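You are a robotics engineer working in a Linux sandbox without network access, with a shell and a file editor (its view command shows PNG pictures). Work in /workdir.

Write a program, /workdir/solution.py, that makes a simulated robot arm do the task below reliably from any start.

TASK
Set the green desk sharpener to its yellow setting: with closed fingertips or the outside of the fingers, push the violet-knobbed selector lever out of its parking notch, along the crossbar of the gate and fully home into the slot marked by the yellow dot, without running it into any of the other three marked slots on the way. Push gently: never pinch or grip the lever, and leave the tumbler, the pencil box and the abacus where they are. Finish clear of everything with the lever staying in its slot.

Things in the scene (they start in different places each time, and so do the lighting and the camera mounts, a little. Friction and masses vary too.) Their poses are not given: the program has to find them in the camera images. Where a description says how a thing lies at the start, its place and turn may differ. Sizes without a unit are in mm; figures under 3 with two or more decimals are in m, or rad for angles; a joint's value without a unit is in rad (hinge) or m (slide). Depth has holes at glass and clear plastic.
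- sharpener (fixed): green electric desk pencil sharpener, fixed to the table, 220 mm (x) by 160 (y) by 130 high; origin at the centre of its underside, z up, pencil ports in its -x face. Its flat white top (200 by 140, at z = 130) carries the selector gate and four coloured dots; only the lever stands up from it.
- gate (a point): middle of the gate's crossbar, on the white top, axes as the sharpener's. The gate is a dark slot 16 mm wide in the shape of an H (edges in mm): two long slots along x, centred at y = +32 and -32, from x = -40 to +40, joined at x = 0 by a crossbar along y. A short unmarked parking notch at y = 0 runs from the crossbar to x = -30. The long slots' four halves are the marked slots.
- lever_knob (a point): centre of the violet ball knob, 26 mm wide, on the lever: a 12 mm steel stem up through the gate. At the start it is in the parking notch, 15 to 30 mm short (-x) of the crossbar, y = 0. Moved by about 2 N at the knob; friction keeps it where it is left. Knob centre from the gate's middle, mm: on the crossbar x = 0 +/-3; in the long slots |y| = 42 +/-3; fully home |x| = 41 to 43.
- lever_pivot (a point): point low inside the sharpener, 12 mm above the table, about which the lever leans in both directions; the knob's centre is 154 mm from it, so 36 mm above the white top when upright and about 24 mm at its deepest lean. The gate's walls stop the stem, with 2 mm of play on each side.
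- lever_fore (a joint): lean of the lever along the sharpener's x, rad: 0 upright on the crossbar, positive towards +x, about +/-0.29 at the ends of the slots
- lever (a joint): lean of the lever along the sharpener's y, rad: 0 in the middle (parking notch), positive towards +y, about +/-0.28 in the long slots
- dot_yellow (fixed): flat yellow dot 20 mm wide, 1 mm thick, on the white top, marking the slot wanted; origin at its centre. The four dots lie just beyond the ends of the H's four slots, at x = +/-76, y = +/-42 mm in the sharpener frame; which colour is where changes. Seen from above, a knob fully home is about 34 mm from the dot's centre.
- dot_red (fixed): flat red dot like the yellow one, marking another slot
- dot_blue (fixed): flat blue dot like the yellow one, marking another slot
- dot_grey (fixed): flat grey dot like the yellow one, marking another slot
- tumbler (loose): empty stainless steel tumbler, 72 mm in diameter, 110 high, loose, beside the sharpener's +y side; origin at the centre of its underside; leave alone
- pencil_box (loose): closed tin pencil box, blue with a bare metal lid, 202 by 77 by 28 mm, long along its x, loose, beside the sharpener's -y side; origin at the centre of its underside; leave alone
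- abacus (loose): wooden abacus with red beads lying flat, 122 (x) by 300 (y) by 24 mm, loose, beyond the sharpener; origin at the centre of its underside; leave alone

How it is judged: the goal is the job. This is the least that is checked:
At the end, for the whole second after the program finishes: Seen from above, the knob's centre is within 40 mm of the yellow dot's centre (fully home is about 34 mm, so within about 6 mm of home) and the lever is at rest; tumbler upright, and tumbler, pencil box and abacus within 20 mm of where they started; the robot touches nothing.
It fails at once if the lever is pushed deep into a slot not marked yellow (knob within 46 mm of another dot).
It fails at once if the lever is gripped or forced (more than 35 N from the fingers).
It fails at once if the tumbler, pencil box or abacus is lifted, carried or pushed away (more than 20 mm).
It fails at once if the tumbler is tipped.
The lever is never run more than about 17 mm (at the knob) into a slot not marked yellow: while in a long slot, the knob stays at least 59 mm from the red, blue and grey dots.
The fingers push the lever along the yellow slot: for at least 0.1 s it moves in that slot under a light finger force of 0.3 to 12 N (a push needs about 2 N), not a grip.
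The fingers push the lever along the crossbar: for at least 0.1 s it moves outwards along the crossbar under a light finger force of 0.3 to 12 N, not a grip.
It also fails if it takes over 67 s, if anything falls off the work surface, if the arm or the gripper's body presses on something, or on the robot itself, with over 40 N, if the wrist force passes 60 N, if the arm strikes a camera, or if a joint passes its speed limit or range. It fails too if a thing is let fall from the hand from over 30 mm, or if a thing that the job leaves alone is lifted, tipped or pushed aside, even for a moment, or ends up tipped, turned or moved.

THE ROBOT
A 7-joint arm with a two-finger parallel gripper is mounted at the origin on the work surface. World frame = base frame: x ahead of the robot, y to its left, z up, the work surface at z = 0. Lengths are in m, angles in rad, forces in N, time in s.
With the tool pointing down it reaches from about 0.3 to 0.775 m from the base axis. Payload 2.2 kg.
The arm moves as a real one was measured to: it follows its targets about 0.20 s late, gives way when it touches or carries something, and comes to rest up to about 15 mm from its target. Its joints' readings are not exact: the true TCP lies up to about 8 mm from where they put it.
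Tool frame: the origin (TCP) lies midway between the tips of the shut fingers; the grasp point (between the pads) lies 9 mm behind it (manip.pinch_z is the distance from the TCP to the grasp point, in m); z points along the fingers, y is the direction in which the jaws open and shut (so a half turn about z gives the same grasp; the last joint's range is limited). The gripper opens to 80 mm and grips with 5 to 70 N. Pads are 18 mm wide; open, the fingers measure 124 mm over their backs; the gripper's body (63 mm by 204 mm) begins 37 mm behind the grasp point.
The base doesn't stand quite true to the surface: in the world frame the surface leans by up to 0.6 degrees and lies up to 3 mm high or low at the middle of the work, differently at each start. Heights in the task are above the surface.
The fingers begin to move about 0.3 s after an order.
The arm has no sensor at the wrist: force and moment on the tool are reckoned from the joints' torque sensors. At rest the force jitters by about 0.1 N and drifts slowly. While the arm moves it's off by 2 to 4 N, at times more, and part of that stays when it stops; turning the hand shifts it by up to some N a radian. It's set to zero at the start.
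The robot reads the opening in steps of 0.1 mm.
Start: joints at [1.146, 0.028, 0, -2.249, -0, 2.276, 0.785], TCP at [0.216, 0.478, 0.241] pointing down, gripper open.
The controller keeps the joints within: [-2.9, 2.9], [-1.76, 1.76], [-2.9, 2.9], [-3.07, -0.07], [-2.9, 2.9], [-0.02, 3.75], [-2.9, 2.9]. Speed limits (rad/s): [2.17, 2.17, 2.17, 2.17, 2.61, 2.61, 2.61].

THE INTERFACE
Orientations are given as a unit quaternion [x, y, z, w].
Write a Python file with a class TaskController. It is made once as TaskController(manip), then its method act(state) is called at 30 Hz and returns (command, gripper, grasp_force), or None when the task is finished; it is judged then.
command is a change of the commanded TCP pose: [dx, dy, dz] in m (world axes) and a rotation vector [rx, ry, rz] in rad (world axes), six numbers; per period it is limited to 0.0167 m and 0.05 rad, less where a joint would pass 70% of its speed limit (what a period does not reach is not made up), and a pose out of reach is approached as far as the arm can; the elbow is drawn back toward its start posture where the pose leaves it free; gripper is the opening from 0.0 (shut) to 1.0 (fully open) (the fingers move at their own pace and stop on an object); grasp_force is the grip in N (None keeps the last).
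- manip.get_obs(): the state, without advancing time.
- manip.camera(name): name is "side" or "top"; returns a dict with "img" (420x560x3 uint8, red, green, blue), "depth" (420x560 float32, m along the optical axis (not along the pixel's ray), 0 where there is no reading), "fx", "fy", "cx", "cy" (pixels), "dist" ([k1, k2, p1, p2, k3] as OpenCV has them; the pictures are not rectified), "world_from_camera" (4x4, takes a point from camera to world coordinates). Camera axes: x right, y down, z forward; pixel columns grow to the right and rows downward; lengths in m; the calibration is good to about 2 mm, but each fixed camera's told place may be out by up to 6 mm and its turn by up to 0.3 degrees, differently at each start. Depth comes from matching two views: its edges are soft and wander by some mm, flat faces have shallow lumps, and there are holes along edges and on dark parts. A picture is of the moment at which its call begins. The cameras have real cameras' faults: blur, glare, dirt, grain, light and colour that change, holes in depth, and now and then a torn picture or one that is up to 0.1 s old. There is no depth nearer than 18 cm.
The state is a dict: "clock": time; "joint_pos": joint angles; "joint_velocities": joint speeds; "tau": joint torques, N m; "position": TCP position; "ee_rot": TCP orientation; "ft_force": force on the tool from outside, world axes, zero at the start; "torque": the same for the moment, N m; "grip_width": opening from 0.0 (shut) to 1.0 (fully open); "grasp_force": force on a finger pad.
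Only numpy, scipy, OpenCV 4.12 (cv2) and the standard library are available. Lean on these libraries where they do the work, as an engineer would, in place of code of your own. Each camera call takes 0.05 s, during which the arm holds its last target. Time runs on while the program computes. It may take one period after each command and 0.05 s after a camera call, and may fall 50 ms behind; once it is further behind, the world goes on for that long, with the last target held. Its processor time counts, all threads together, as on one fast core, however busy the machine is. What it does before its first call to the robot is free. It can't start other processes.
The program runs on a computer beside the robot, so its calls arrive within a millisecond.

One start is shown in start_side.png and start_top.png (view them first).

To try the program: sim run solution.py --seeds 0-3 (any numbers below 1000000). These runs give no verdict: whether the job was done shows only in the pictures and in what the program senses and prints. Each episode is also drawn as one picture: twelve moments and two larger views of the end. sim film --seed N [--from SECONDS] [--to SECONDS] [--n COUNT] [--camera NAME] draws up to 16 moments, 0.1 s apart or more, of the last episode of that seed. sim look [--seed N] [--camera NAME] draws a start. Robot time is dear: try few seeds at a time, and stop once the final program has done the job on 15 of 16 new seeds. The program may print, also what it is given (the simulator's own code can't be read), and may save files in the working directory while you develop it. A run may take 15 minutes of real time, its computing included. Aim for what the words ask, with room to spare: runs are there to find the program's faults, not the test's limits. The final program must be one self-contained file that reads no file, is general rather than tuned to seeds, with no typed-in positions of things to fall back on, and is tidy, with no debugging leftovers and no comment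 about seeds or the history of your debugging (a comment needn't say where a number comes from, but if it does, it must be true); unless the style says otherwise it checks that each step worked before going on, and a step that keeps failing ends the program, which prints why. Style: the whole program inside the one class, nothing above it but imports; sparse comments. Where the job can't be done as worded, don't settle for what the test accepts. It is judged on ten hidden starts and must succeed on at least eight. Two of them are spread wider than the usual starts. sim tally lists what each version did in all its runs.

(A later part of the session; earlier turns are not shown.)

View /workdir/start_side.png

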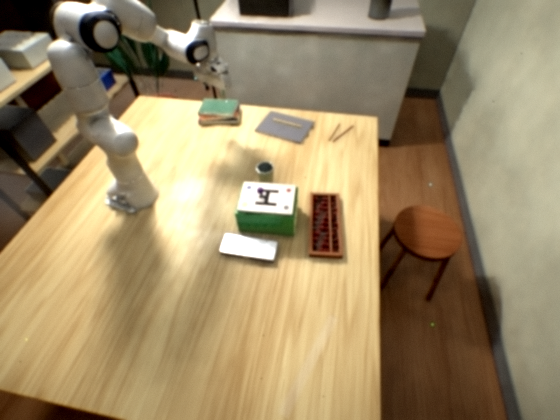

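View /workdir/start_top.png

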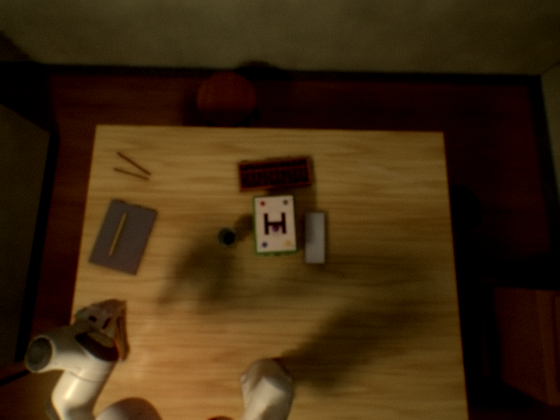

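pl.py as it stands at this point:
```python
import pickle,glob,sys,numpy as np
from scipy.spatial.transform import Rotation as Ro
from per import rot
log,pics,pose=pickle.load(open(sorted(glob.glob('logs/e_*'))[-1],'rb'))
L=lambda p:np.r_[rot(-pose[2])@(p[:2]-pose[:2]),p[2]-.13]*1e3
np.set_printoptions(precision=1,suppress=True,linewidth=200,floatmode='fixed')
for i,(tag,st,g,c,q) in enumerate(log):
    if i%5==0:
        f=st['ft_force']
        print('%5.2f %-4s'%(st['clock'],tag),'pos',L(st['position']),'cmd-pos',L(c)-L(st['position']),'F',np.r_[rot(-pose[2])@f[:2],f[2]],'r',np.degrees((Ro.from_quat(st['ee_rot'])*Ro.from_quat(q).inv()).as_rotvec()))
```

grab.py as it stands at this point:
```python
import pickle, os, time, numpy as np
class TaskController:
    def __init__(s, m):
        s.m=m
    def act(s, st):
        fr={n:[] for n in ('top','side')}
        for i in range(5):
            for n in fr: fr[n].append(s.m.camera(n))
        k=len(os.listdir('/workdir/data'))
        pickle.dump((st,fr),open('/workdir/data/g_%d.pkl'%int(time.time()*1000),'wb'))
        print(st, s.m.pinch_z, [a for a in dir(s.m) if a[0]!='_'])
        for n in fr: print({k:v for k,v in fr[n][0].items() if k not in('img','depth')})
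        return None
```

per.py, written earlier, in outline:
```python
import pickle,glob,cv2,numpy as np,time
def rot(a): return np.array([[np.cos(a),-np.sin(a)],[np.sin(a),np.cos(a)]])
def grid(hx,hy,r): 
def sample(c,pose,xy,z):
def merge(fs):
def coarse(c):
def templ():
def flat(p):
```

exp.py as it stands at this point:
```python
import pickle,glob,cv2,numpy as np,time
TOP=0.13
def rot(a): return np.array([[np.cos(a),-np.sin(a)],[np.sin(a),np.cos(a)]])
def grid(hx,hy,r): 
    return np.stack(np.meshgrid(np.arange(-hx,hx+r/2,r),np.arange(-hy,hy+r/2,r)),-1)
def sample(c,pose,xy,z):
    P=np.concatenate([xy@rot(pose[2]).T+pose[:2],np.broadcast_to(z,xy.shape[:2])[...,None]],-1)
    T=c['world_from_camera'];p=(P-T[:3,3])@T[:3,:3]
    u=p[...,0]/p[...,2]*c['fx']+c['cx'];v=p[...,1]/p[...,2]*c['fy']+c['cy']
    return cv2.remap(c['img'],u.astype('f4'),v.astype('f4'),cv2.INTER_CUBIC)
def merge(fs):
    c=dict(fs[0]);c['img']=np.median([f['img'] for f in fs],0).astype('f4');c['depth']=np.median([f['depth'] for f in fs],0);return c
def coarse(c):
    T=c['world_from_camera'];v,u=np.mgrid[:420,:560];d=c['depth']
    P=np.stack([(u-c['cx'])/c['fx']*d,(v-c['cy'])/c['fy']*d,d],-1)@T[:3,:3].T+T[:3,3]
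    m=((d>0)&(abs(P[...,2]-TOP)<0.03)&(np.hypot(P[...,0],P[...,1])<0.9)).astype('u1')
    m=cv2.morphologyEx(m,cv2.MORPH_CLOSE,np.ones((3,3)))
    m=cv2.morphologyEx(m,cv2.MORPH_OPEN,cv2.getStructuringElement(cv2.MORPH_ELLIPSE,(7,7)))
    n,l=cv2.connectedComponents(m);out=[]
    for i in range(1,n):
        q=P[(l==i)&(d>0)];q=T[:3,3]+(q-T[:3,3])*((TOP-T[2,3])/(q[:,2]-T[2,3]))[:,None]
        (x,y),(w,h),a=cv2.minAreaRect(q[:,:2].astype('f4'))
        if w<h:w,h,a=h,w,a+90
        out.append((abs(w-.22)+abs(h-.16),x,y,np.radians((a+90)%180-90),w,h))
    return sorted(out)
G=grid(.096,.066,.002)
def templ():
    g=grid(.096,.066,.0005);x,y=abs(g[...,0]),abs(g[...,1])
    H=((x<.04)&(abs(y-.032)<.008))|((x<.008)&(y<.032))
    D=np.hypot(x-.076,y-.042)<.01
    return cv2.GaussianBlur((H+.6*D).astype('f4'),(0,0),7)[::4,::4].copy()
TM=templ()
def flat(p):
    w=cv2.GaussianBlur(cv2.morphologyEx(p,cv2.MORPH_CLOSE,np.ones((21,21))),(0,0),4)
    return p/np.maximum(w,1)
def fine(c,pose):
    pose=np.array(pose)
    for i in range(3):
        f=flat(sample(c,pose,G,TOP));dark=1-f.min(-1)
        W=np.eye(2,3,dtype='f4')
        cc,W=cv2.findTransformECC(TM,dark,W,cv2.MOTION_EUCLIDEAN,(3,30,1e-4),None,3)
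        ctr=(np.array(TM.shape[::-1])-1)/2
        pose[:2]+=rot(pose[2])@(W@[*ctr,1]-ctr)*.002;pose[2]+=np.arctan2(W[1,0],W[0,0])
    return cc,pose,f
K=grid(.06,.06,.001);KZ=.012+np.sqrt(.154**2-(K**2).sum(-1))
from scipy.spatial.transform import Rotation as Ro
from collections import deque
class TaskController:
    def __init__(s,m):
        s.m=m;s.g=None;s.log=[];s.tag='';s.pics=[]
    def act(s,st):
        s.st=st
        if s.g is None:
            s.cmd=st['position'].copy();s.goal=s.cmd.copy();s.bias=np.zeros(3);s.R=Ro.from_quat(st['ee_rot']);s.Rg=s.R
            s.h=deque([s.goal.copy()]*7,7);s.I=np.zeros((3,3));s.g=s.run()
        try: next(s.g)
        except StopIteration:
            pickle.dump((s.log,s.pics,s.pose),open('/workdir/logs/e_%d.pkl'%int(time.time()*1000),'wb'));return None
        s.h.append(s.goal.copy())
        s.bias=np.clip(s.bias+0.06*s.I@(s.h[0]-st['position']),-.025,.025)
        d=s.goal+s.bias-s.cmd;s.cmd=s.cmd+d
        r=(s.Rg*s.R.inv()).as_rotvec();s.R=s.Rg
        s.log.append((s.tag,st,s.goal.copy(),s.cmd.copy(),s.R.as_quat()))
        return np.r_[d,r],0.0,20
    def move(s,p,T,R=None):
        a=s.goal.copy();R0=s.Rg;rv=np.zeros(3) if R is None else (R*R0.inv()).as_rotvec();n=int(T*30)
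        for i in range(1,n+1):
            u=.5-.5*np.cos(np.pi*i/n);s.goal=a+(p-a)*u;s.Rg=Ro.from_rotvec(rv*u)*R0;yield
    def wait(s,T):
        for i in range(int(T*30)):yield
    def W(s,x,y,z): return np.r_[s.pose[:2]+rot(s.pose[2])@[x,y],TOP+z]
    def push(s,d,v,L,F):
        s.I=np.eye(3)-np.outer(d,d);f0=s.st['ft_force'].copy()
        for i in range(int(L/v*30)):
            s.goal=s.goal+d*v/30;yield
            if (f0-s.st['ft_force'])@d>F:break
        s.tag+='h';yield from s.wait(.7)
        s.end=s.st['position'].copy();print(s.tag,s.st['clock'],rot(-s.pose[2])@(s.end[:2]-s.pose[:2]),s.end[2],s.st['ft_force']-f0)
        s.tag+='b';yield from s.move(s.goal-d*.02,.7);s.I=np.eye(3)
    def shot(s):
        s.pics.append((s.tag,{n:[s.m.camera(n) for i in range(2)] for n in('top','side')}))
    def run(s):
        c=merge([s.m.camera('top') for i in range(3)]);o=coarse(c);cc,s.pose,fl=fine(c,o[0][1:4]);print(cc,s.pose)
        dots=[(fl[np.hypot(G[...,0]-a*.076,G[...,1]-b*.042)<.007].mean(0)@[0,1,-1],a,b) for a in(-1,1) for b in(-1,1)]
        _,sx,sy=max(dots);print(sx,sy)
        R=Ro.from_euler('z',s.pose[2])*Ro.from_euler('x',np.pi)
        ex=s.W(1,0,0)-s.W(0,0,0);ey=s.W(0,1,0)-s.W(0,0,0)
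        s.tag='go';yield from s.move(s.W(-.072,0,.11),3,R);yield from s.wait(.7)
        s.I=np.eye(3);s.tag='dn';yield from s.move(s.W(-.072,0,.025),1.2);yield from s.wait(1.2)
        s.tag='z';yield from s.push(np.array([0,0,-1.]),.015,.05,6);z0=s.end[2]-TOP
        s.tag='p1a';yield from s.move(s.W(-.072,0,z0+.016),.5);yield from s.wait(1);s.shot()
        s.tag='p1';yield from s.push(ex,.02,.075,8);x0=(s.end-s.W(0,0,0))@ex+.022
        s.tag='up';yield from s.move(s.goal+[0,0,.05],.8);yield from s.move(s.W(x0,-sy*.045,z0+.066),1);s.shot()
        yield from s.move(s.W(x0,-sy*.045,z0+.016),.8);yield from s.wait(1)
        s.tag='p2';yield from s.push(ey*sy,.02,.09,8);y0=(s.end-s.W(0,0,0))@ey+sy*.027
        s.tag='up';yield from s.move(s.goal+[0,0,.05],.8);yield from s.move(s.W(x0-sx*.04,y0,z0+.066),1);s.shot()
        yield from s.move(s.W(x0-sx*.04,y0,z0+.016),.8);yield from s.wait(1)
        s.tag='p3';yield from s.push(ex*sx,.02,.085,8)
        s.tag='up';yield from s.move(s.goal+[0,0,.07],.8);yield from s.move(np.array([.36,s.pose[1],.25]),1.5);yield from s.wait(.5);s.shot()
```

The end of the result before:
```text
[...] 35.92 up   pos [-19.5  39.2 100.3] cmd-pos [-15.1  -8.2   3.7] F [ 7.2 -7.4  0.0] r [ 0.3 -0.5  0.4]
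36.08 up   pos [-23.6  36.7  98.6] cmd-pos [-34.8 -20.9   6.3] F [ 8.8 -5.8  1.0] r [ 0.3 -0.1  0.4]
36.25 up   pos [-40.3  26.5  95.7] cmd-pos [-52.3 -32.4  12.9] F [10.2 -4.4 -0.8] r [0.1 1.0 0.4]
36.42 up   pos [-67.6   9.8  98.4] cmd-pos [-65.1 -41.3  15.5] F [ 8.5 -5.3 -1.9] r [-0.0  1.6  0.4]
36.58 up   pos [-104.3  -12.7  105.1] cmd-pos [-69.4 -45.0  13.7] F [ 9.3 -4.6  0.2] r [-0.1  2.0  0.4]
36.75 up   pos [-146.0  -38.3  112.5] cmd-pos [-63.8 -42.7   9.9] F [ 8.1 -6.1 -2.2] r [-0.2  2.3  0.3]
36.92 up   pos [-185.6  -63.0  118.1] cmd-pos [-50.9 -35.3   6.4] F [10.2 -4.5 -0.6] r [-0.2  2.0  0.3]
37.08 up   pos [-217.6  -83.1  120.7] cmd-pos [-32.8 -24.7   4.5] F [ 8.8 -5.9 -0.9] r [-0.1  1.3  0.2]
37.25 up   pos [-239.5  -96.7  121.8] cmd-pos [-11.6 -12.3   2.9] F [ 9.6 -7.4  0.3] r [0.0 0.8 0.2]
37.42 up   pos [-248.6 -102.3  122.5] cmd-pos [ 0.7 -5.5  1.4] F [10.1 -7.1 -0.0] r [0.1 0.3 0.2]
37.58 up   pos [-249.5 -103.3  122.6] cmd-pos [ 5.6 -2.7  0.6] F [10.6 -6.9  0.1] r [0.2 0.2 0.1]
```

```bash
cd /workdir; python3 - <<'E'
s=open('exp.py').read()
i=s.index("        s.tag='p1a'")
s=s[:i].replace("yield from s.wait(.7)\n        s.end","yield from s.wait(.1)\n        s.end").replace("s.goal-d*.02,.7","s.goal-d*.032,.5")+'''
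        k=sample(c,s.pose,K,KZ);v=cv2.GaussianBlur((k[...,0]+k[...,2])/2-k[...,1],(0,0),5);kx=K.reshape(-1,2)[v.argmax()][0];print(kx)
        yy=[]
        for sg in (1,-1):
            s.tag='up';yield from s.move(np.r_[s.goal[:2],TOP+z0+.07],.7);yield from s.move(s.W(kx,-sg*.05,z0+.07),1)
            yield from s.move(s.W(kx,-sg*.05,z0+.016),.8);yield from s.wait(.6)
            s.tag='y%d'%sg;yield from s.push(ey*sg,.02,.06,6);yy.append((s.end-s.W(0,0,0))@ey)
        y0=np.mean(yy);print(y0,(yy[1]-yy[0])/2)
        s.tag='up';yield from s.move(np.r_[s.goal[:2],TOP+z0+.07],.7);yield from s.move(s.W(kx-.04,y0,z0+.07),1)
        yield from s.move(s.W(kx-.04,y0,z0+.016),.8);yield from s.wait(.6)
        s.tag='p1';yield from s.push(ex,.02,.075,7);x0=(s.end-s.W(0,0,0))@ex
        for off in (.008,-.012,.015,-.018):
            s.tag='side';yield from s.move(s.W(x0-.015,y0+off,z0+.016),.7);yield from s.wait(.8)
            s.tag='o%d'%(off*1000);yield from s.push(ex,.02,.045,7)
        s.tag='up';yield from s.move(s.goal+[0,0,.07],.8);yield from s.move(np.array([s.pose[0]-.17,s.pose[1],.23]),1.2);yield from s.wait(.3);s.shot()
'''
open('exp2.py','w').write(s)
g=open('grab.py').read().replace('range(5)','range(3)')
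g='\n'.join(l for l in g.split('\n') if 'print' not in l)
open('grab.py','w').write(g)
E
sim run exp2.py --seeds 1; python3 pl.py | grep -E " o-?[0-9]" | cut -c1-100; sim run grab.py --seeds 100-131 | grep -c ran
```

```text
seed 1: ran (44.72 s)
  peaks (forces smoothed over 0.04 s; joint_speed as a share of its limit): {'wrist_N': 9.17, 'joint_speed': 0.28}
  printed:
    0.8928696233248106 [0.52813767 0.10465508 0.07769439]
    1 1
    zh 8.2833 [-0.07328706 -0.00020568] 0.134598790523799 [-0.73980871 -1.08835663  4.55965452]
    -0.01699999999999996
    y1h 13.45 [-0.01532498 -0.037092  ] 0.15031964281986857 [ 1.75604586 -6.94531392  0.30385376]
    y-1h 19.75 [-0.01760238  0.01828511] 0.15123963924803258 [ 0.19314049  7.0774741  -0.95865084]
    -0.009403442695787826 0.027688554370365853
    p1h 26.55 [-0.00863518 -0.00954594] 0.14986106275227087 [-8.11261195 -1.86542826  1.04827031]
    o8h 30.05 [-0.00980826 -0.00018527] 0.152535737694001 [-8.19005237 -0.27827064  5.69996602]
    o-12h 33.45 [-0.0103359  -0.02144119] 0.1527150992689156 [-5.73518005 -1.360833    3.54241598]
    o15h 36.95 [-0.00976912  0.00638548] 0.15081307512612094 [-7.92987376 -0.3978322   3.25350464]
    o-18h 40.4167 [-0.01038197 -0.02714686] 0.15280679205413347 [-9.73537199 -0.87724594  5.39426286]
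seed 1 drawn, picture: /workdir/pics/film_10_1.png
1 run
28.65 o8   pos [-23.6  -1.9  20.6] cmd-pos [-1.3  2.4  5.3] F [-3.5 -0.0 -1.0] r [-0.5  0.8  0.3]
28.82 o8   pos [-23.6  -1.9  20.6] cmd-pos [2.0 2.5 5.3] F [-3.5 -0.0 -1.0] r [-0.5  0.8  0.3]
28.98 o8   pos [-23.6  -1.9  20.6] cmd-pos [5.4 2.6 5.3] F [-3.4  0.0 -1.1] r [-0.5  0.8  0.3]
29.15 o8   pos [-22.6  -1.7  21.3] cmd-pos [7.8 2.6 4.4] F [-3.3  0.8 -1.4] r [-0.5  0.7  0.3]
29.32 o8   pos [-20.3  -1.5  23.2] cmd-pos [8.8 2.4 2.0] F [-4.7  0.9 -1.3] r [-0.4  0.4  0.3]
29.48 o8   pos [-17.9  -1.2  25.0] cmd-pos [ 9.7  2.1 -0.8] F [-4.7  1.1 -0.8] r [-0.4  0.1  0.3]
29.65 o8   pos [-15.3  -0.8  25.1] cmd-pos [10.4  1.6 -2.3] F [-4.9  0.7 -0.2] r [-0.3  0.0  0.3]
29.82 o8   pos [-12.3  -0.5  23.7] cmd-pos [10.8  1.0 -2.1] F [-5.3  0.4 -0.4] r [-0.3  0.0  0.3]
29.98 o8h  pos [-9.8 -0.2 22.5] cmd-pos [10.3  0.4 -1.5] F [-12.2   0.2   5.9] r [-0.3  0.1  0.3]
30.15 o8hb pos [-9.8 -0.2 22.5] cmd-pos [ 5.0  0.0 -2.2] F [-11.7   0.4   4.8] r [-0.4  0.1  0.3]
30.32 o8hb pos [-9.9 -0.2 22.4] cmd-pos [-10.5  -0.3  -2.6] F [-9.7  0.7  4.6] r [-0.4  0.1  0.3]
30.48 o8hb pos [-14.4  -0.7  18.8] cmd-pos [-16.8  -0.1   0.9] F [-2.7  2.6  0.2] r [-0.5  0.6  0.3]
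32.15 o-12 pos [-24.7 -22.0  20.2] cmd-pos [ 1.1 -1.1  6.2] F [-5.4  0.9 -0.2] r [-0.5  0.4 -0.6]
32.32 o-12 pos [-24.7 -22.0  20.3] cmd-pos [ 4.4 -0.9  6.3] F [-5.5  0.9 -0.2] r [-0.5  0.4 -0.6]
32.48 o-12 pos [-23.7 -21.9  21.0] cmd-pos [ 6.8 -0.8  5.6] F [-6.0  0.9 -0.2] r [-0.5  0.3 -0.6]
32.65 o-12 pos [-21.4 -21.7  22.9] cmd-pos [ 7.8 -0.9  3.3] F [-6.3  0.2 -0.5] r [-0.4  0.1 -0.6]
32.82 o-12 pos [-19.0 -21.5  24.8] cmd-pos [ 8.7 -1.0  0.3] F [-6.7  0.7 -0.4] r [-0.4 -0.2 -0.6]
32.98 o-12 pos [-16.4 -21.3  25.5] cmd-pos [ 9.5 -1.2 -1.8] F [-6.8  0.1  0.7] r [-0.4 -0.4 -0.6]
33.15 o-12 pos [-13.5 -21.3  24.3] cmd-pos [10.0 -1.3 -1.9] F [-7.3  0.2  0.4] r [-0.4 -0.4 -0.6]
33.32 o-12 pos [-10.3 -21.4  22.7] cmd-pos [10.1 -1.2 -1.1] F [-10.8   0.1   4.7] r [-0.4 -0.4 -0.6]
33.48 o-12hb pos [-10.3 -21.4  22.7] cmd-pos [ 8.7 -1.1 -1.7] F [-11.4  -0.0   3.7] r [-0.4 -0.2 -0.
33.65 o-12hb pos [-10.4 -21.4  22.7] cmd-pos [-4.2 -1.1 -2.4] F [-11.2   0.0   3.8] r [-0.4 -0.2 -0.
33.82 o-12hb pos [-12.0 -21.6  21.4] cmd-pos [-17.2  -1.0  -1.5] F [-6.1  0.6  1.1] r [-0.5 -0.0 -0.
35.48 o15  pos [-25.5   6.2  22.8] cmd-pos [5.3 2.0 2.1] F [-5.8  0.1  0.5] r [-0.2  0.0  0.9]
35.65 o15  pos [-25.0   6.2  23.2] cmd-pos [8.1 1.8 1.0] F [-5.9  0.1  0.3] r [-0.2 -0.0  0.9]
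35.82 o15  pos [-22.9   6.5  24.0] cmd-pos [ 9.4  1.3 -0.8] F [-6.3  0.6  0.9] r [-0.1 -0.2  0.9]
35.98 o15  pos [-20.0   6.9  23.7] cmd-pos [ 9.8  0.5 -1.5] F [-6.4  0.6  1.8] r [-0.1 -0.3  0.9]
36.15 o15  pos [-16.8   7.1  22.5] cmd-pos [10.0 -0.1 -1.1] F [-6.7  0.5  1.2] r [-0.1 -0.3  0.8]
36.32 o15  pos [-13.3   6.8  21.4] cmd-pos [ 9.8 -0.2 -0.3] F [-7.1  1.0  1.5] r [-0.1 -0.4  0.7]
36.48 o15  pos [-9.7  6.5 20.8] cmd-pos [ 9.6 -0.2  0.2] F [-10.0   0.9   3.0] r [-0.1 -0.5  0.7]
36.65 o15  pos [-9.8  6.5 20.7] cmd-pos [13.0 -0.4  0.2] F [-10.6   0.7   2.4] r [-0.1 -0.2  0.7]
36.82 o15  pos [-9.8  6.4 20.8] cmd-pos [16.3 -0.6  0.1] F [-12.4   0.6   2.9] r [-0.2  0.1  0.7]
36.98 o15hb pos [-9.8  6.4 20.8] cmd-pos [14.9 -0.8  0.0] F [-14.0   0.5   3.8] r [-0.3  0.4  0.7]
37.15 o15hb pos [-9.9  6.4 20.8] cmd-pos [ 2.0 -1.0 -0.1] F [-13.3   0.4   3.8] r [-0.3  0.5  0.7]
37.32 o15hb pos [-10.3   6.3  20.5] cmd-pos [-12.2  -1.2   0.2] F [-7.4  0.5  2.8] r [-0.3  0.5  0.7
38.98 o-18 pos [-23.6 -29.3  20.6] cmd-pos [-2.4  1.6  5.3] F [-2.6  0.8 -0.4] r [-0.6  0.7 -0.6]
39.15 o-18 pos [-23.6 -29.3  20.6] cmd-pos [0.9 2.1 5.3] F [-2.6  0.8 -0.4] r [-0.6  0.7 -0.6]
39.32 o-18 pos [-23.7 -29.0  20.6] cmd-pos [4.3 2.3 5.3] F [-2.6  0.7 -0.5] r [-0.6  0.7 -0.6]
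39.48 o-18 pos [-23.3 -28.6  20.9] cmd-pos [7.2 2.3 5.0] F [-3.2  0.8 -0.5] r [-0.6  0.7 -0.6]
39.65 o-18 pos [-21.2 -28.2  22.5] cmd-pos [8.5 2.2 3.0] F [-3.2  0.8 -0.4] r [-0.5  0.5 -0.5]
39.82 o-18 pos [-18.8 -27.8  24.5] cmd-pos [9.4 2.0 0.1] F [-4.2  1.0 -1.0] r [-0.5  0.2 -0.5]
39.98 o-18 pos [-16.2 -27.6  25.3] cmd-pos [10.2  1.8 -2.0] F [-5.1  0.6 -0.8] r [-0.5 -0.0 -0.5]
40.15 o-18 pos [-13.3 -27.4  24.3] cmd-pos [10.6  1.7 -2.3] F [-4.9  0.9 -0.1] r [-0.5 -0.1 -0.5]
40.32 o-18h pos [-10.3 -27.2  22.7] cmd-pos [10.2  1.4 -1.6] F [-13.4   0.5   7.2] r [-0.5 -0.0 -0.5
40.48 o-18hb pos [-10.4 -27.1  22.8] cmd-pos [ 7.3  1.3 -2.3] F [-12.3   0.7   5.0] r [-0.5  0.0 -0.
40.65 o-18hb pos [-10.4 -27.1  22.8] cmd-pos [-7.3  1.2 -2.9] F [-11.7   0.6   5.2] r [-0.5  0.0 -0.
40.82 o-18hb pos [-13.5 -27.0  20.3] cmd-pos [-17.2   1.0  -0.8] F [-4.2  1.4  0.1] r [-0.5  0.4 -0.
32
```

```bash
cd /workdir; cat > v2.py <<'E'
from per import *
rows=[]
for f in sorted(glob.glob('data/g_*'))[8:]:
    st,fr=pickle.load(open(f,'rb'))
    cs={n:merge(fr[n]) for n in fr}
    o=coarse(cs['top']);r=[];s='%d %s'%(len(rows),np.round(o[0],3).tolist())
    for n,c in cs.items():
        try: cc,p,fl=fine(c,o[0][1:4])
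        except cv2.error: cc,p=0,np.array(o[0][1:4])
        raw=sample(c,p,G,TOP);white=np.percentile(raw.reshape(-1,3),65,axis=0)
        k=sample(c,p,K,KZ)/white
        v2=(k[...,0]+k[...,2])/2-k[...,1]
        vb=cv2.GaussianBlur(v2,(0,0),5);ij=np.unravel_index(vb.argmax(),vb.shape)
        s+=' | %.2f %s %s %s %.2f'%(cc,np.round(p*[1e3,1e3,57.3]),white.round(),(K[ij]*1e3).round(),vb.max())
        R=lambda a:cv2.resize(np.clip(a,0,255).astype('u1'),(int(130*a.shape[1]/a.shape[0]),130))
        r+=[R(raw[...,::-1])]+([R(np.dstack([v2]*3)*900+40)] if n=='top' else [])
    print(s);rows.append(np.hstack(r))
cv2.imwrite('z.png',np.vstack([np.hstack(rows[i:i+4]) for i in range(0,32,4)]))
E
python3 v2.py
```

View /workdir/z.png

```text
0 [0.009, 0.626, 0.018, 0.099, 0.216, 0.155] | 0.92 [630.  19.   6.] [196. 199. 184.] [-22.   2.] 0.16 | 0.76 [630.  10.   7.] [128. 135. 134.] [-24.   6.] 0.08
1 [0.009, 0.535, 0.014, -0.637, 0.214, 0.156] | 0.89 [536.  17. -37.] [161. 161. 140.] [-29.   1.] 0.18 | 0.70 [537.  19. -37.] [251. 239. 216.] [-30.   0.] 0.07
2 [0.021, 0.531, -0.094, 0.019, 0.21, 0.149] | 0.90 [532. -94.   1.] [157. 157. 139.] [-18.   0.] 0.20 | 0.85 [523. -98.   2.] [161. 143. 123.] [-19.   2.] 0.18
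3 [0.01, 0.538, -0.062, 0.233, 0.215, 0.155] | 0.89 [540. -62.  14.] [53. 54. 40.] [-17.  10.] 0.11 | 0.88 [544. -66.  15.] [221. 223. 199.] [-13.   2.] 0.13
4 [0.013, 0.61, -0.076, -0.931, 0.215, 0.152] | 0.92 [613. -76. -52.] [91. 91. 84.] [-23.   3.] 0.17 | 0.79 [612. -78. -52.] [255. 255. 255.] [-23.   2.] 0.07
5 [0.008, 0.517, -0.088, -0.172, 0.214, 0.158] | 0.91 [517. -89. -12.] [198. 205. 188.] [-23.   1.] 0.16 | 0.84 [514. -87. -11.] [89. 94. 79.] [-29.  10.] 0.09
6 [0.008, 0.611, 0.071, -0.395, 0.214, 0.158] | 0.93 [613.  73. -21.] [245. 255. 228.] [-18.   1.] 0.09 | 0.72 [598.  65. -17.] [255. 255. 255.] [-12.   3.] 0.04
7 [0.004, 0.626, -0.018, -0.514, 0.219, 0.157] | 0.93 [630. -18. -30.] [130. 134. 114.] [-25.   1.] 0.14 | 0.82 [631.  -7. -29.] [82. 88. 73.] [-38.  15.] 0.08
8 [0.013, 0.569, -0.182, 0.05, 0.212, 0.156] | 0.84 [ 572. -184.    4.] [49. 49. 35.] [-30.  10.] 0.14 | 0.85 [ 576. -178.    5.] [209. 233. 186.] [-28.  10.] 0.07
9 [0.014, 0.535, 0.089, -0.002, 0.209, 0.157] | 0.91 [536.  92.   0.] [228. 225. 209.] [-23.   1.] 0.11 | 0.75 [547.  89.   1.] [213. 213. 202.] [-22.   2.] 0.07
10 [0.004, 0.566, -0.047, -0.264, 0.219, 0.157] | 0.92 [568. -47. -15.] [236. 230. 228.] [-21.   1.] 0.16 | 0.85 [567. -31. -14.] [204. 191. 185.] [-21.   4.] 0.13
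11 [0.006, 0.578, 0.229, 0.069, 0.217, 0.157] | 0.89 [582. 236.   4.] [86. 80. 79.] [-18.   5.] 0.20 | 0.72 [584. 221.   3.] [119. 111.  89.] [-14.   7.] 0.03
12 [0.017, 0.589, 0.02, 0.067, 0.211, 0.152] | 0.86 [591.  21.   2.] [59. 60. 51.] [-24.   9.] 0.13 | 0.87 [595.  33.   3.] [255. 255. 233.] [-26.   4.] 0.09
13 [0.01, 0.6, 0.034, 0.215, 0.217, 0.153] | 0.91 [605.  35.  12.] [196. 195. 192.] [-22.   0.] 0.18 | 0.83 [596.  32.  12.] [80. 85. 72.] [-22.  13.] 0.08
14 [0.011, 0.501, 0.067, 0.173, 0.215, 0.154] | 0.90 [501.  70.   9.] [116. 120. 111.] [-22.   2.] 0.15 | 0.85 [504.  60.   9.] [255. 255. 243.] [-22.   2.] 0.07
15 [0.013, 0.488, 0.033, 0.131, 0.215, 0.152] | 0.92 [488.  35.   7.] [244. 255. 243.] [-14.   1.] 0.11 | 0.88 [492.  32.   8.] [79. 74. 67.] [-16.  10.] 0.13
16 [0.009, 0.605, -0.037, -0.238, 0.219, 0.153] | 0.88 [608. -37. -13.] [60. 69. 59.] [-27.   8.] 0.13 | 0.83 [611. -41. -11.] [202. 213. 208.] [-25.   5.] 0.09
17 [0.013, 0.522, 0.006, -0.183, 0.215, 0.153] | 0.92 [523.   9. -10.] [248. 243. 222.] [-16.   1.] 0.16 | 0.86 [531.   5.  -9.] [198. 198. 183.] [-17.   4.] 0.10
18 [0.008, 0.54, 0.089, -0.246, 0.215, 0.157] | 0.89 [541.  94. -14.] [255. 255. 253.] [-26.   0.] 0.12 | 0.82 [541.  94. -12.] [255. 255. 253.] [-27.   3.] 0.06
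19 [0.011, 0.582, -0.055, 0.363, 0.212, 0.157] | 0.88 [585. -53.  20.] [57. 58. 57.] [-19.   6.] 0.19 | 0.85 [591. -48.  21.] [255. 255. 252.] [-17.   1.] 0.08
20 [0.009, 0.488, -0.175, -0.245, 0.215, 0.156] | 0.92 [ 490. -177.  -14.] [156. 169. 150.] [-28.   1.] 0.08 | 0.83 [ 486. -182.  -13.] [192. 200. 196.] [-29.   4.] 0.11
21 [0.011, 0.539, -0.127, -0.717, 0.214, 0.155] | 0.91 [ 542. -127.  -41.] [65. 65. 56.] [-26.   5.] 0.16 | 0.83 [ 551. -131.  -41.] [230. 230. 214.] [-26.   2.] 0.10
22 [0.005, 0.542, -0.158, -0.217, 0.217, 0.158] | 0.89 [ 544. -160.  -12.] [62. 72. 61.] [-17.   2.] 0.06 | 0.86 [ 541. -165.  -11.] [205. 200. 174.] [-19.   5.] 0.10
23 [0.005, 0.555, 0.155, 0.623, 0.219, 0.156] | 0.90 [558. 159.  36.] [225. 231. 217.] [-14.   0.] 0.14 | 0.85 [541. 164.  35.] [227. 222. 200.] [-12.   1.] 0.07
24 [0.006, 0.554, 0.064, 0.116, 0.22, 0.155] | 0.93 [556.  67.   8.] [253. 255. 251.] [-14.   1.] 0.15 | 0.88 [553.  68.   7.] [211. 209. 191.] [-17.   3.] 0.05
25 [0.005, 0.504, -0.064, -0.727, 0.219, 0.156] | 0.93 [506. -64. -42.] [96. 90. 76.] [-18.   1.] 0.18 | 0.83 [511. -63. -42.] [93. 87. 81.] [-24.   4.] 0.16
26 [0.011, 0.568, -0.055, 0.526, 0.215, 0.154] | 0.89 [569. -57.  30.] [53. 53. 49.] [-17.   9.] 0.09 | 0.88 [567. -57.  30.] [183. 202. 221.] [-15.   0.] 0.15
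27 [0.008, 0.56, 0.059, 0.128, 0.217, 0.155] | 0.92 [560.  60.   8.] [172. 189. 182.] [-15.   1.] 0.18 | 0.79 [557.  53.   8.] [215. 207. 178.] [-17.   8.] 0.03
28 [0.009, 0.499, -0.176, 0.049, 0.214, 0.157] | 0.89 [ 499. -179.    4.] [182. 187. 172.] [-18.   0.] 0.21 | 0.86 [ 498. -188.    5.] [205. 220. 187.] [-20.   6.] 0.11
29 [0.005, 0.612, 0.048, 0.29, 0.221, 0.156] | 0.91 [615.  51.  17.] [ 96. 105.  98.] [-21.   3.] 0.13 | 0.82 [615.  46.  17.] [87. 90. 80.] [-23.  11.] 0.05
30 [0.005, 0.598, 0.021, -0.334, 0.219, 0.156] | 0.89 [604.  22. -18.] [191. 203. 188.] [-27.   2.] 0.16 | 0.80 [607.  23. -18.] [161. 160. 149.] [-26.   4.] 0.11
Traceback (most recent call last):
  File "/workdir/v2.py", line 18, in <module>
    cv2.imwrite('z.png',np.vstack([np.hstack(rows[i:i+4]) for i in range(0,32,4)]))
                        ~~~~~~~~~^^^^^^^^^^^^^^^^^^^^^^^^^^^^^^^^^^^^^^^^^^^^^^^^^
ValueError: all the input array dimensions except for the concatenation axis must match exactly, but along dimension 1, the array at index 0 has size 2024 and the array at index 7 has size 1518
```

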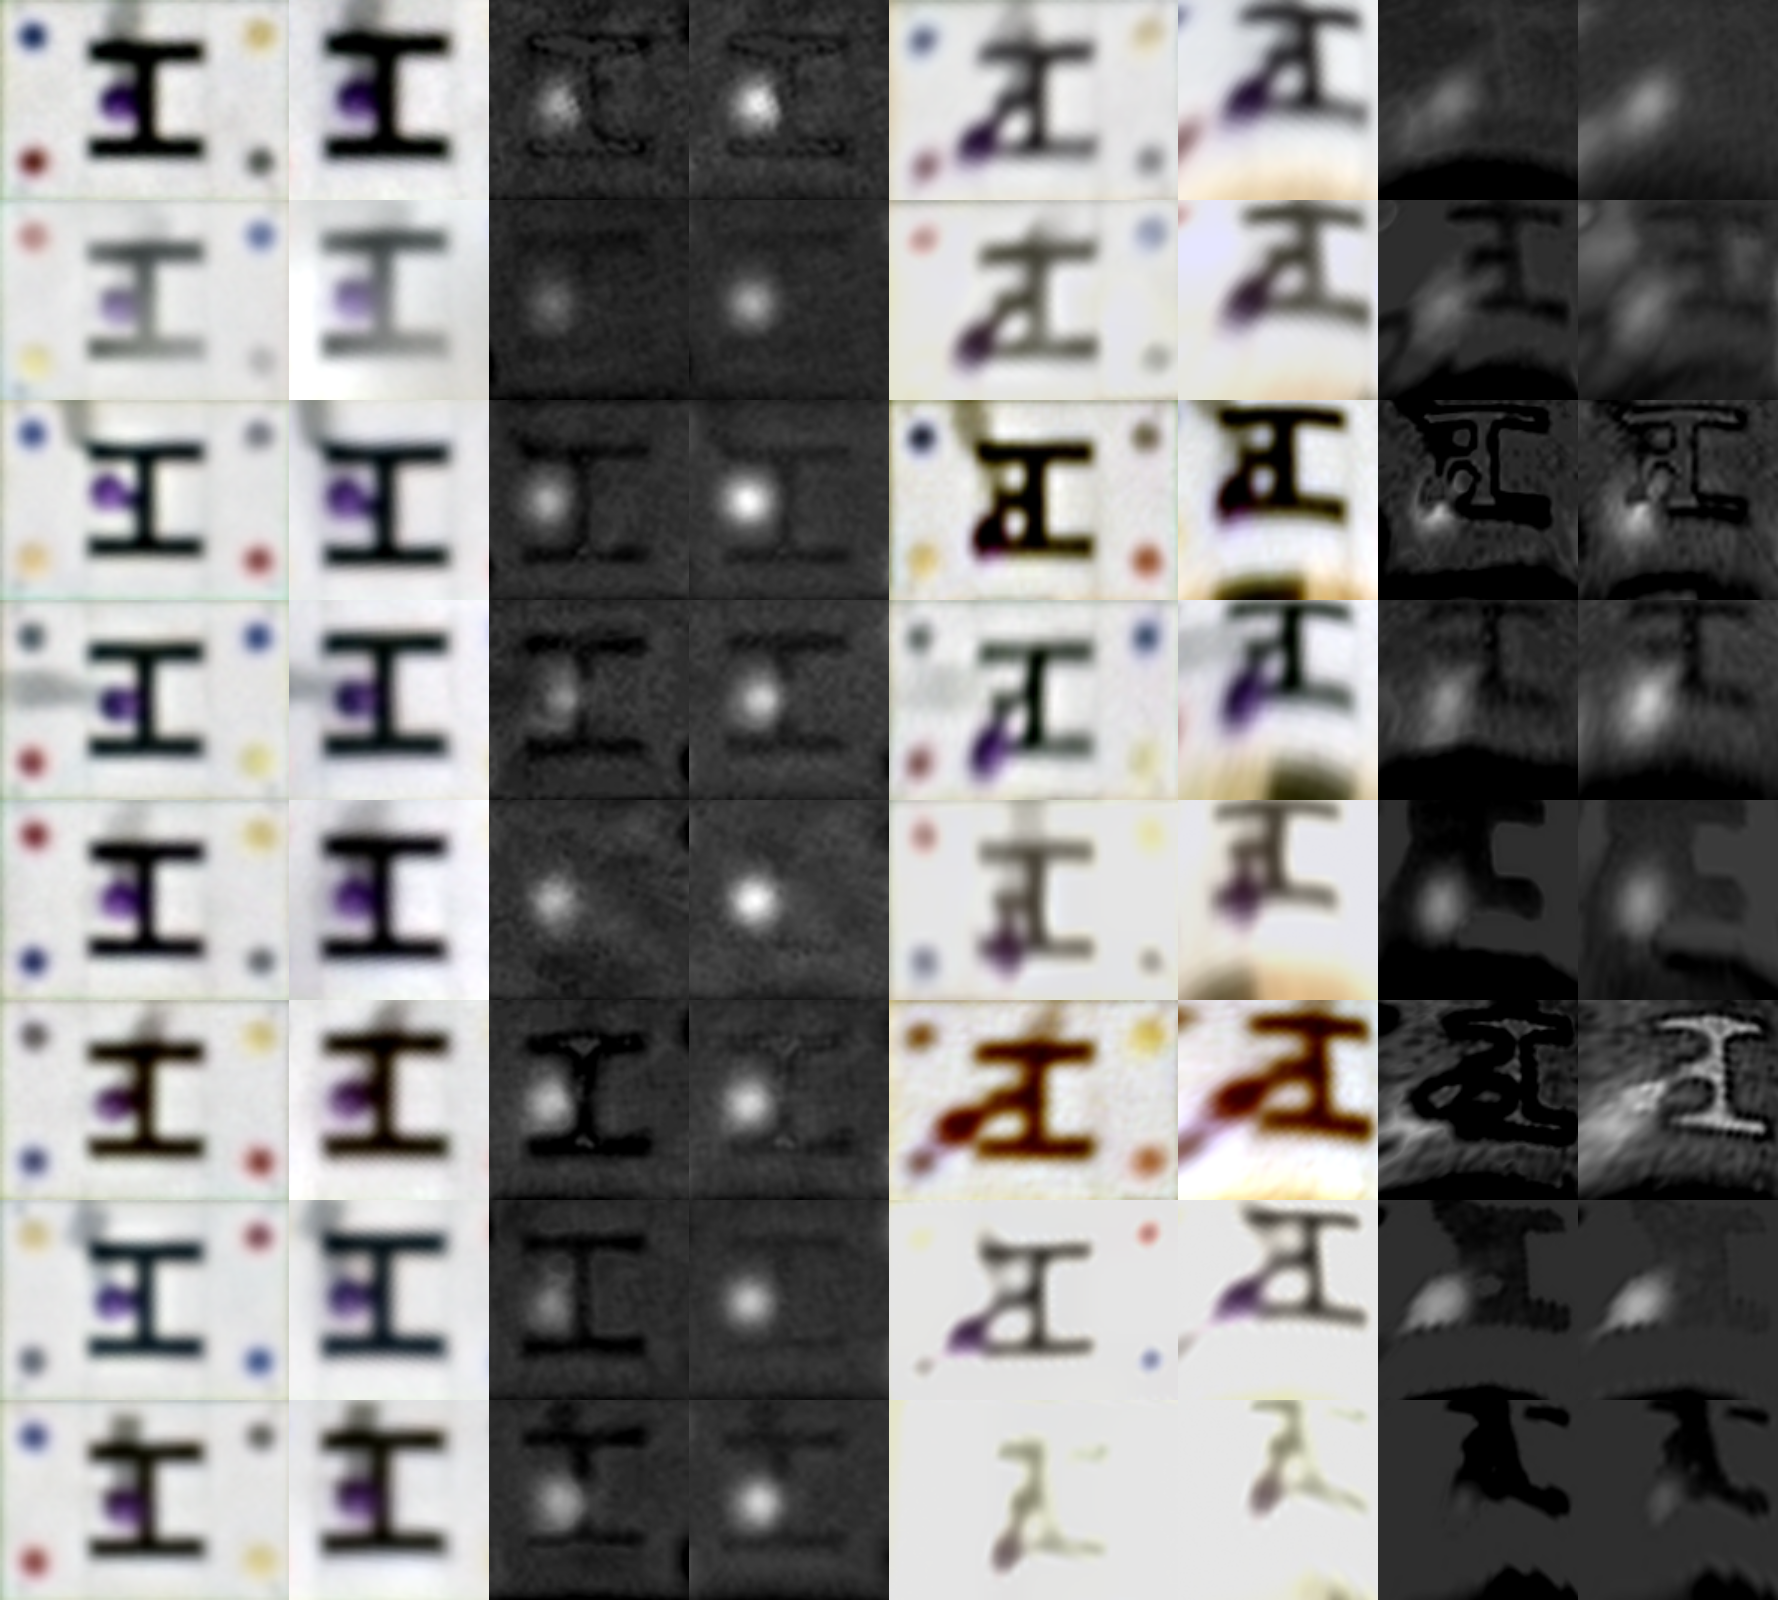

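```bash
cd /workdir; python3 - <<'E'
s=open('v2.py').read()
s=s.replace("cv2.imwrite(","rows.append(rows[0]*0)\ncv2.imwrite(").replace("print(s);","")
s=s.replace("r+=[R(raw[...,::-1])]+([R(np.dstack([v2]*3)*900+40)] if n=='top' else [])","""if n=='top':
            T=c['world_from_camera'];v,u=np.mgrid[:420,:560];d=c['depth']
            Z=(np.stack([(u-c['cx'])/c['fx']*d,(v-c['cy'])/c['fy']*d,d],-1)@T[:3,:3].T+T[:3,3])[...,2]*(d>0)
            z=sample(dict(c,img=Z.astype('f4')),p,K,KZ);z-=np.median(z)
            r+=[R(raw[...,::-1]/white.max()*220),R(np.dstack([v2]*3)*900+40),R(np.dstack([z]*3)*4000+50)]""")
open('v2.py','w').write(s)
E
python3 v2.py
```

View /workdir/z.png

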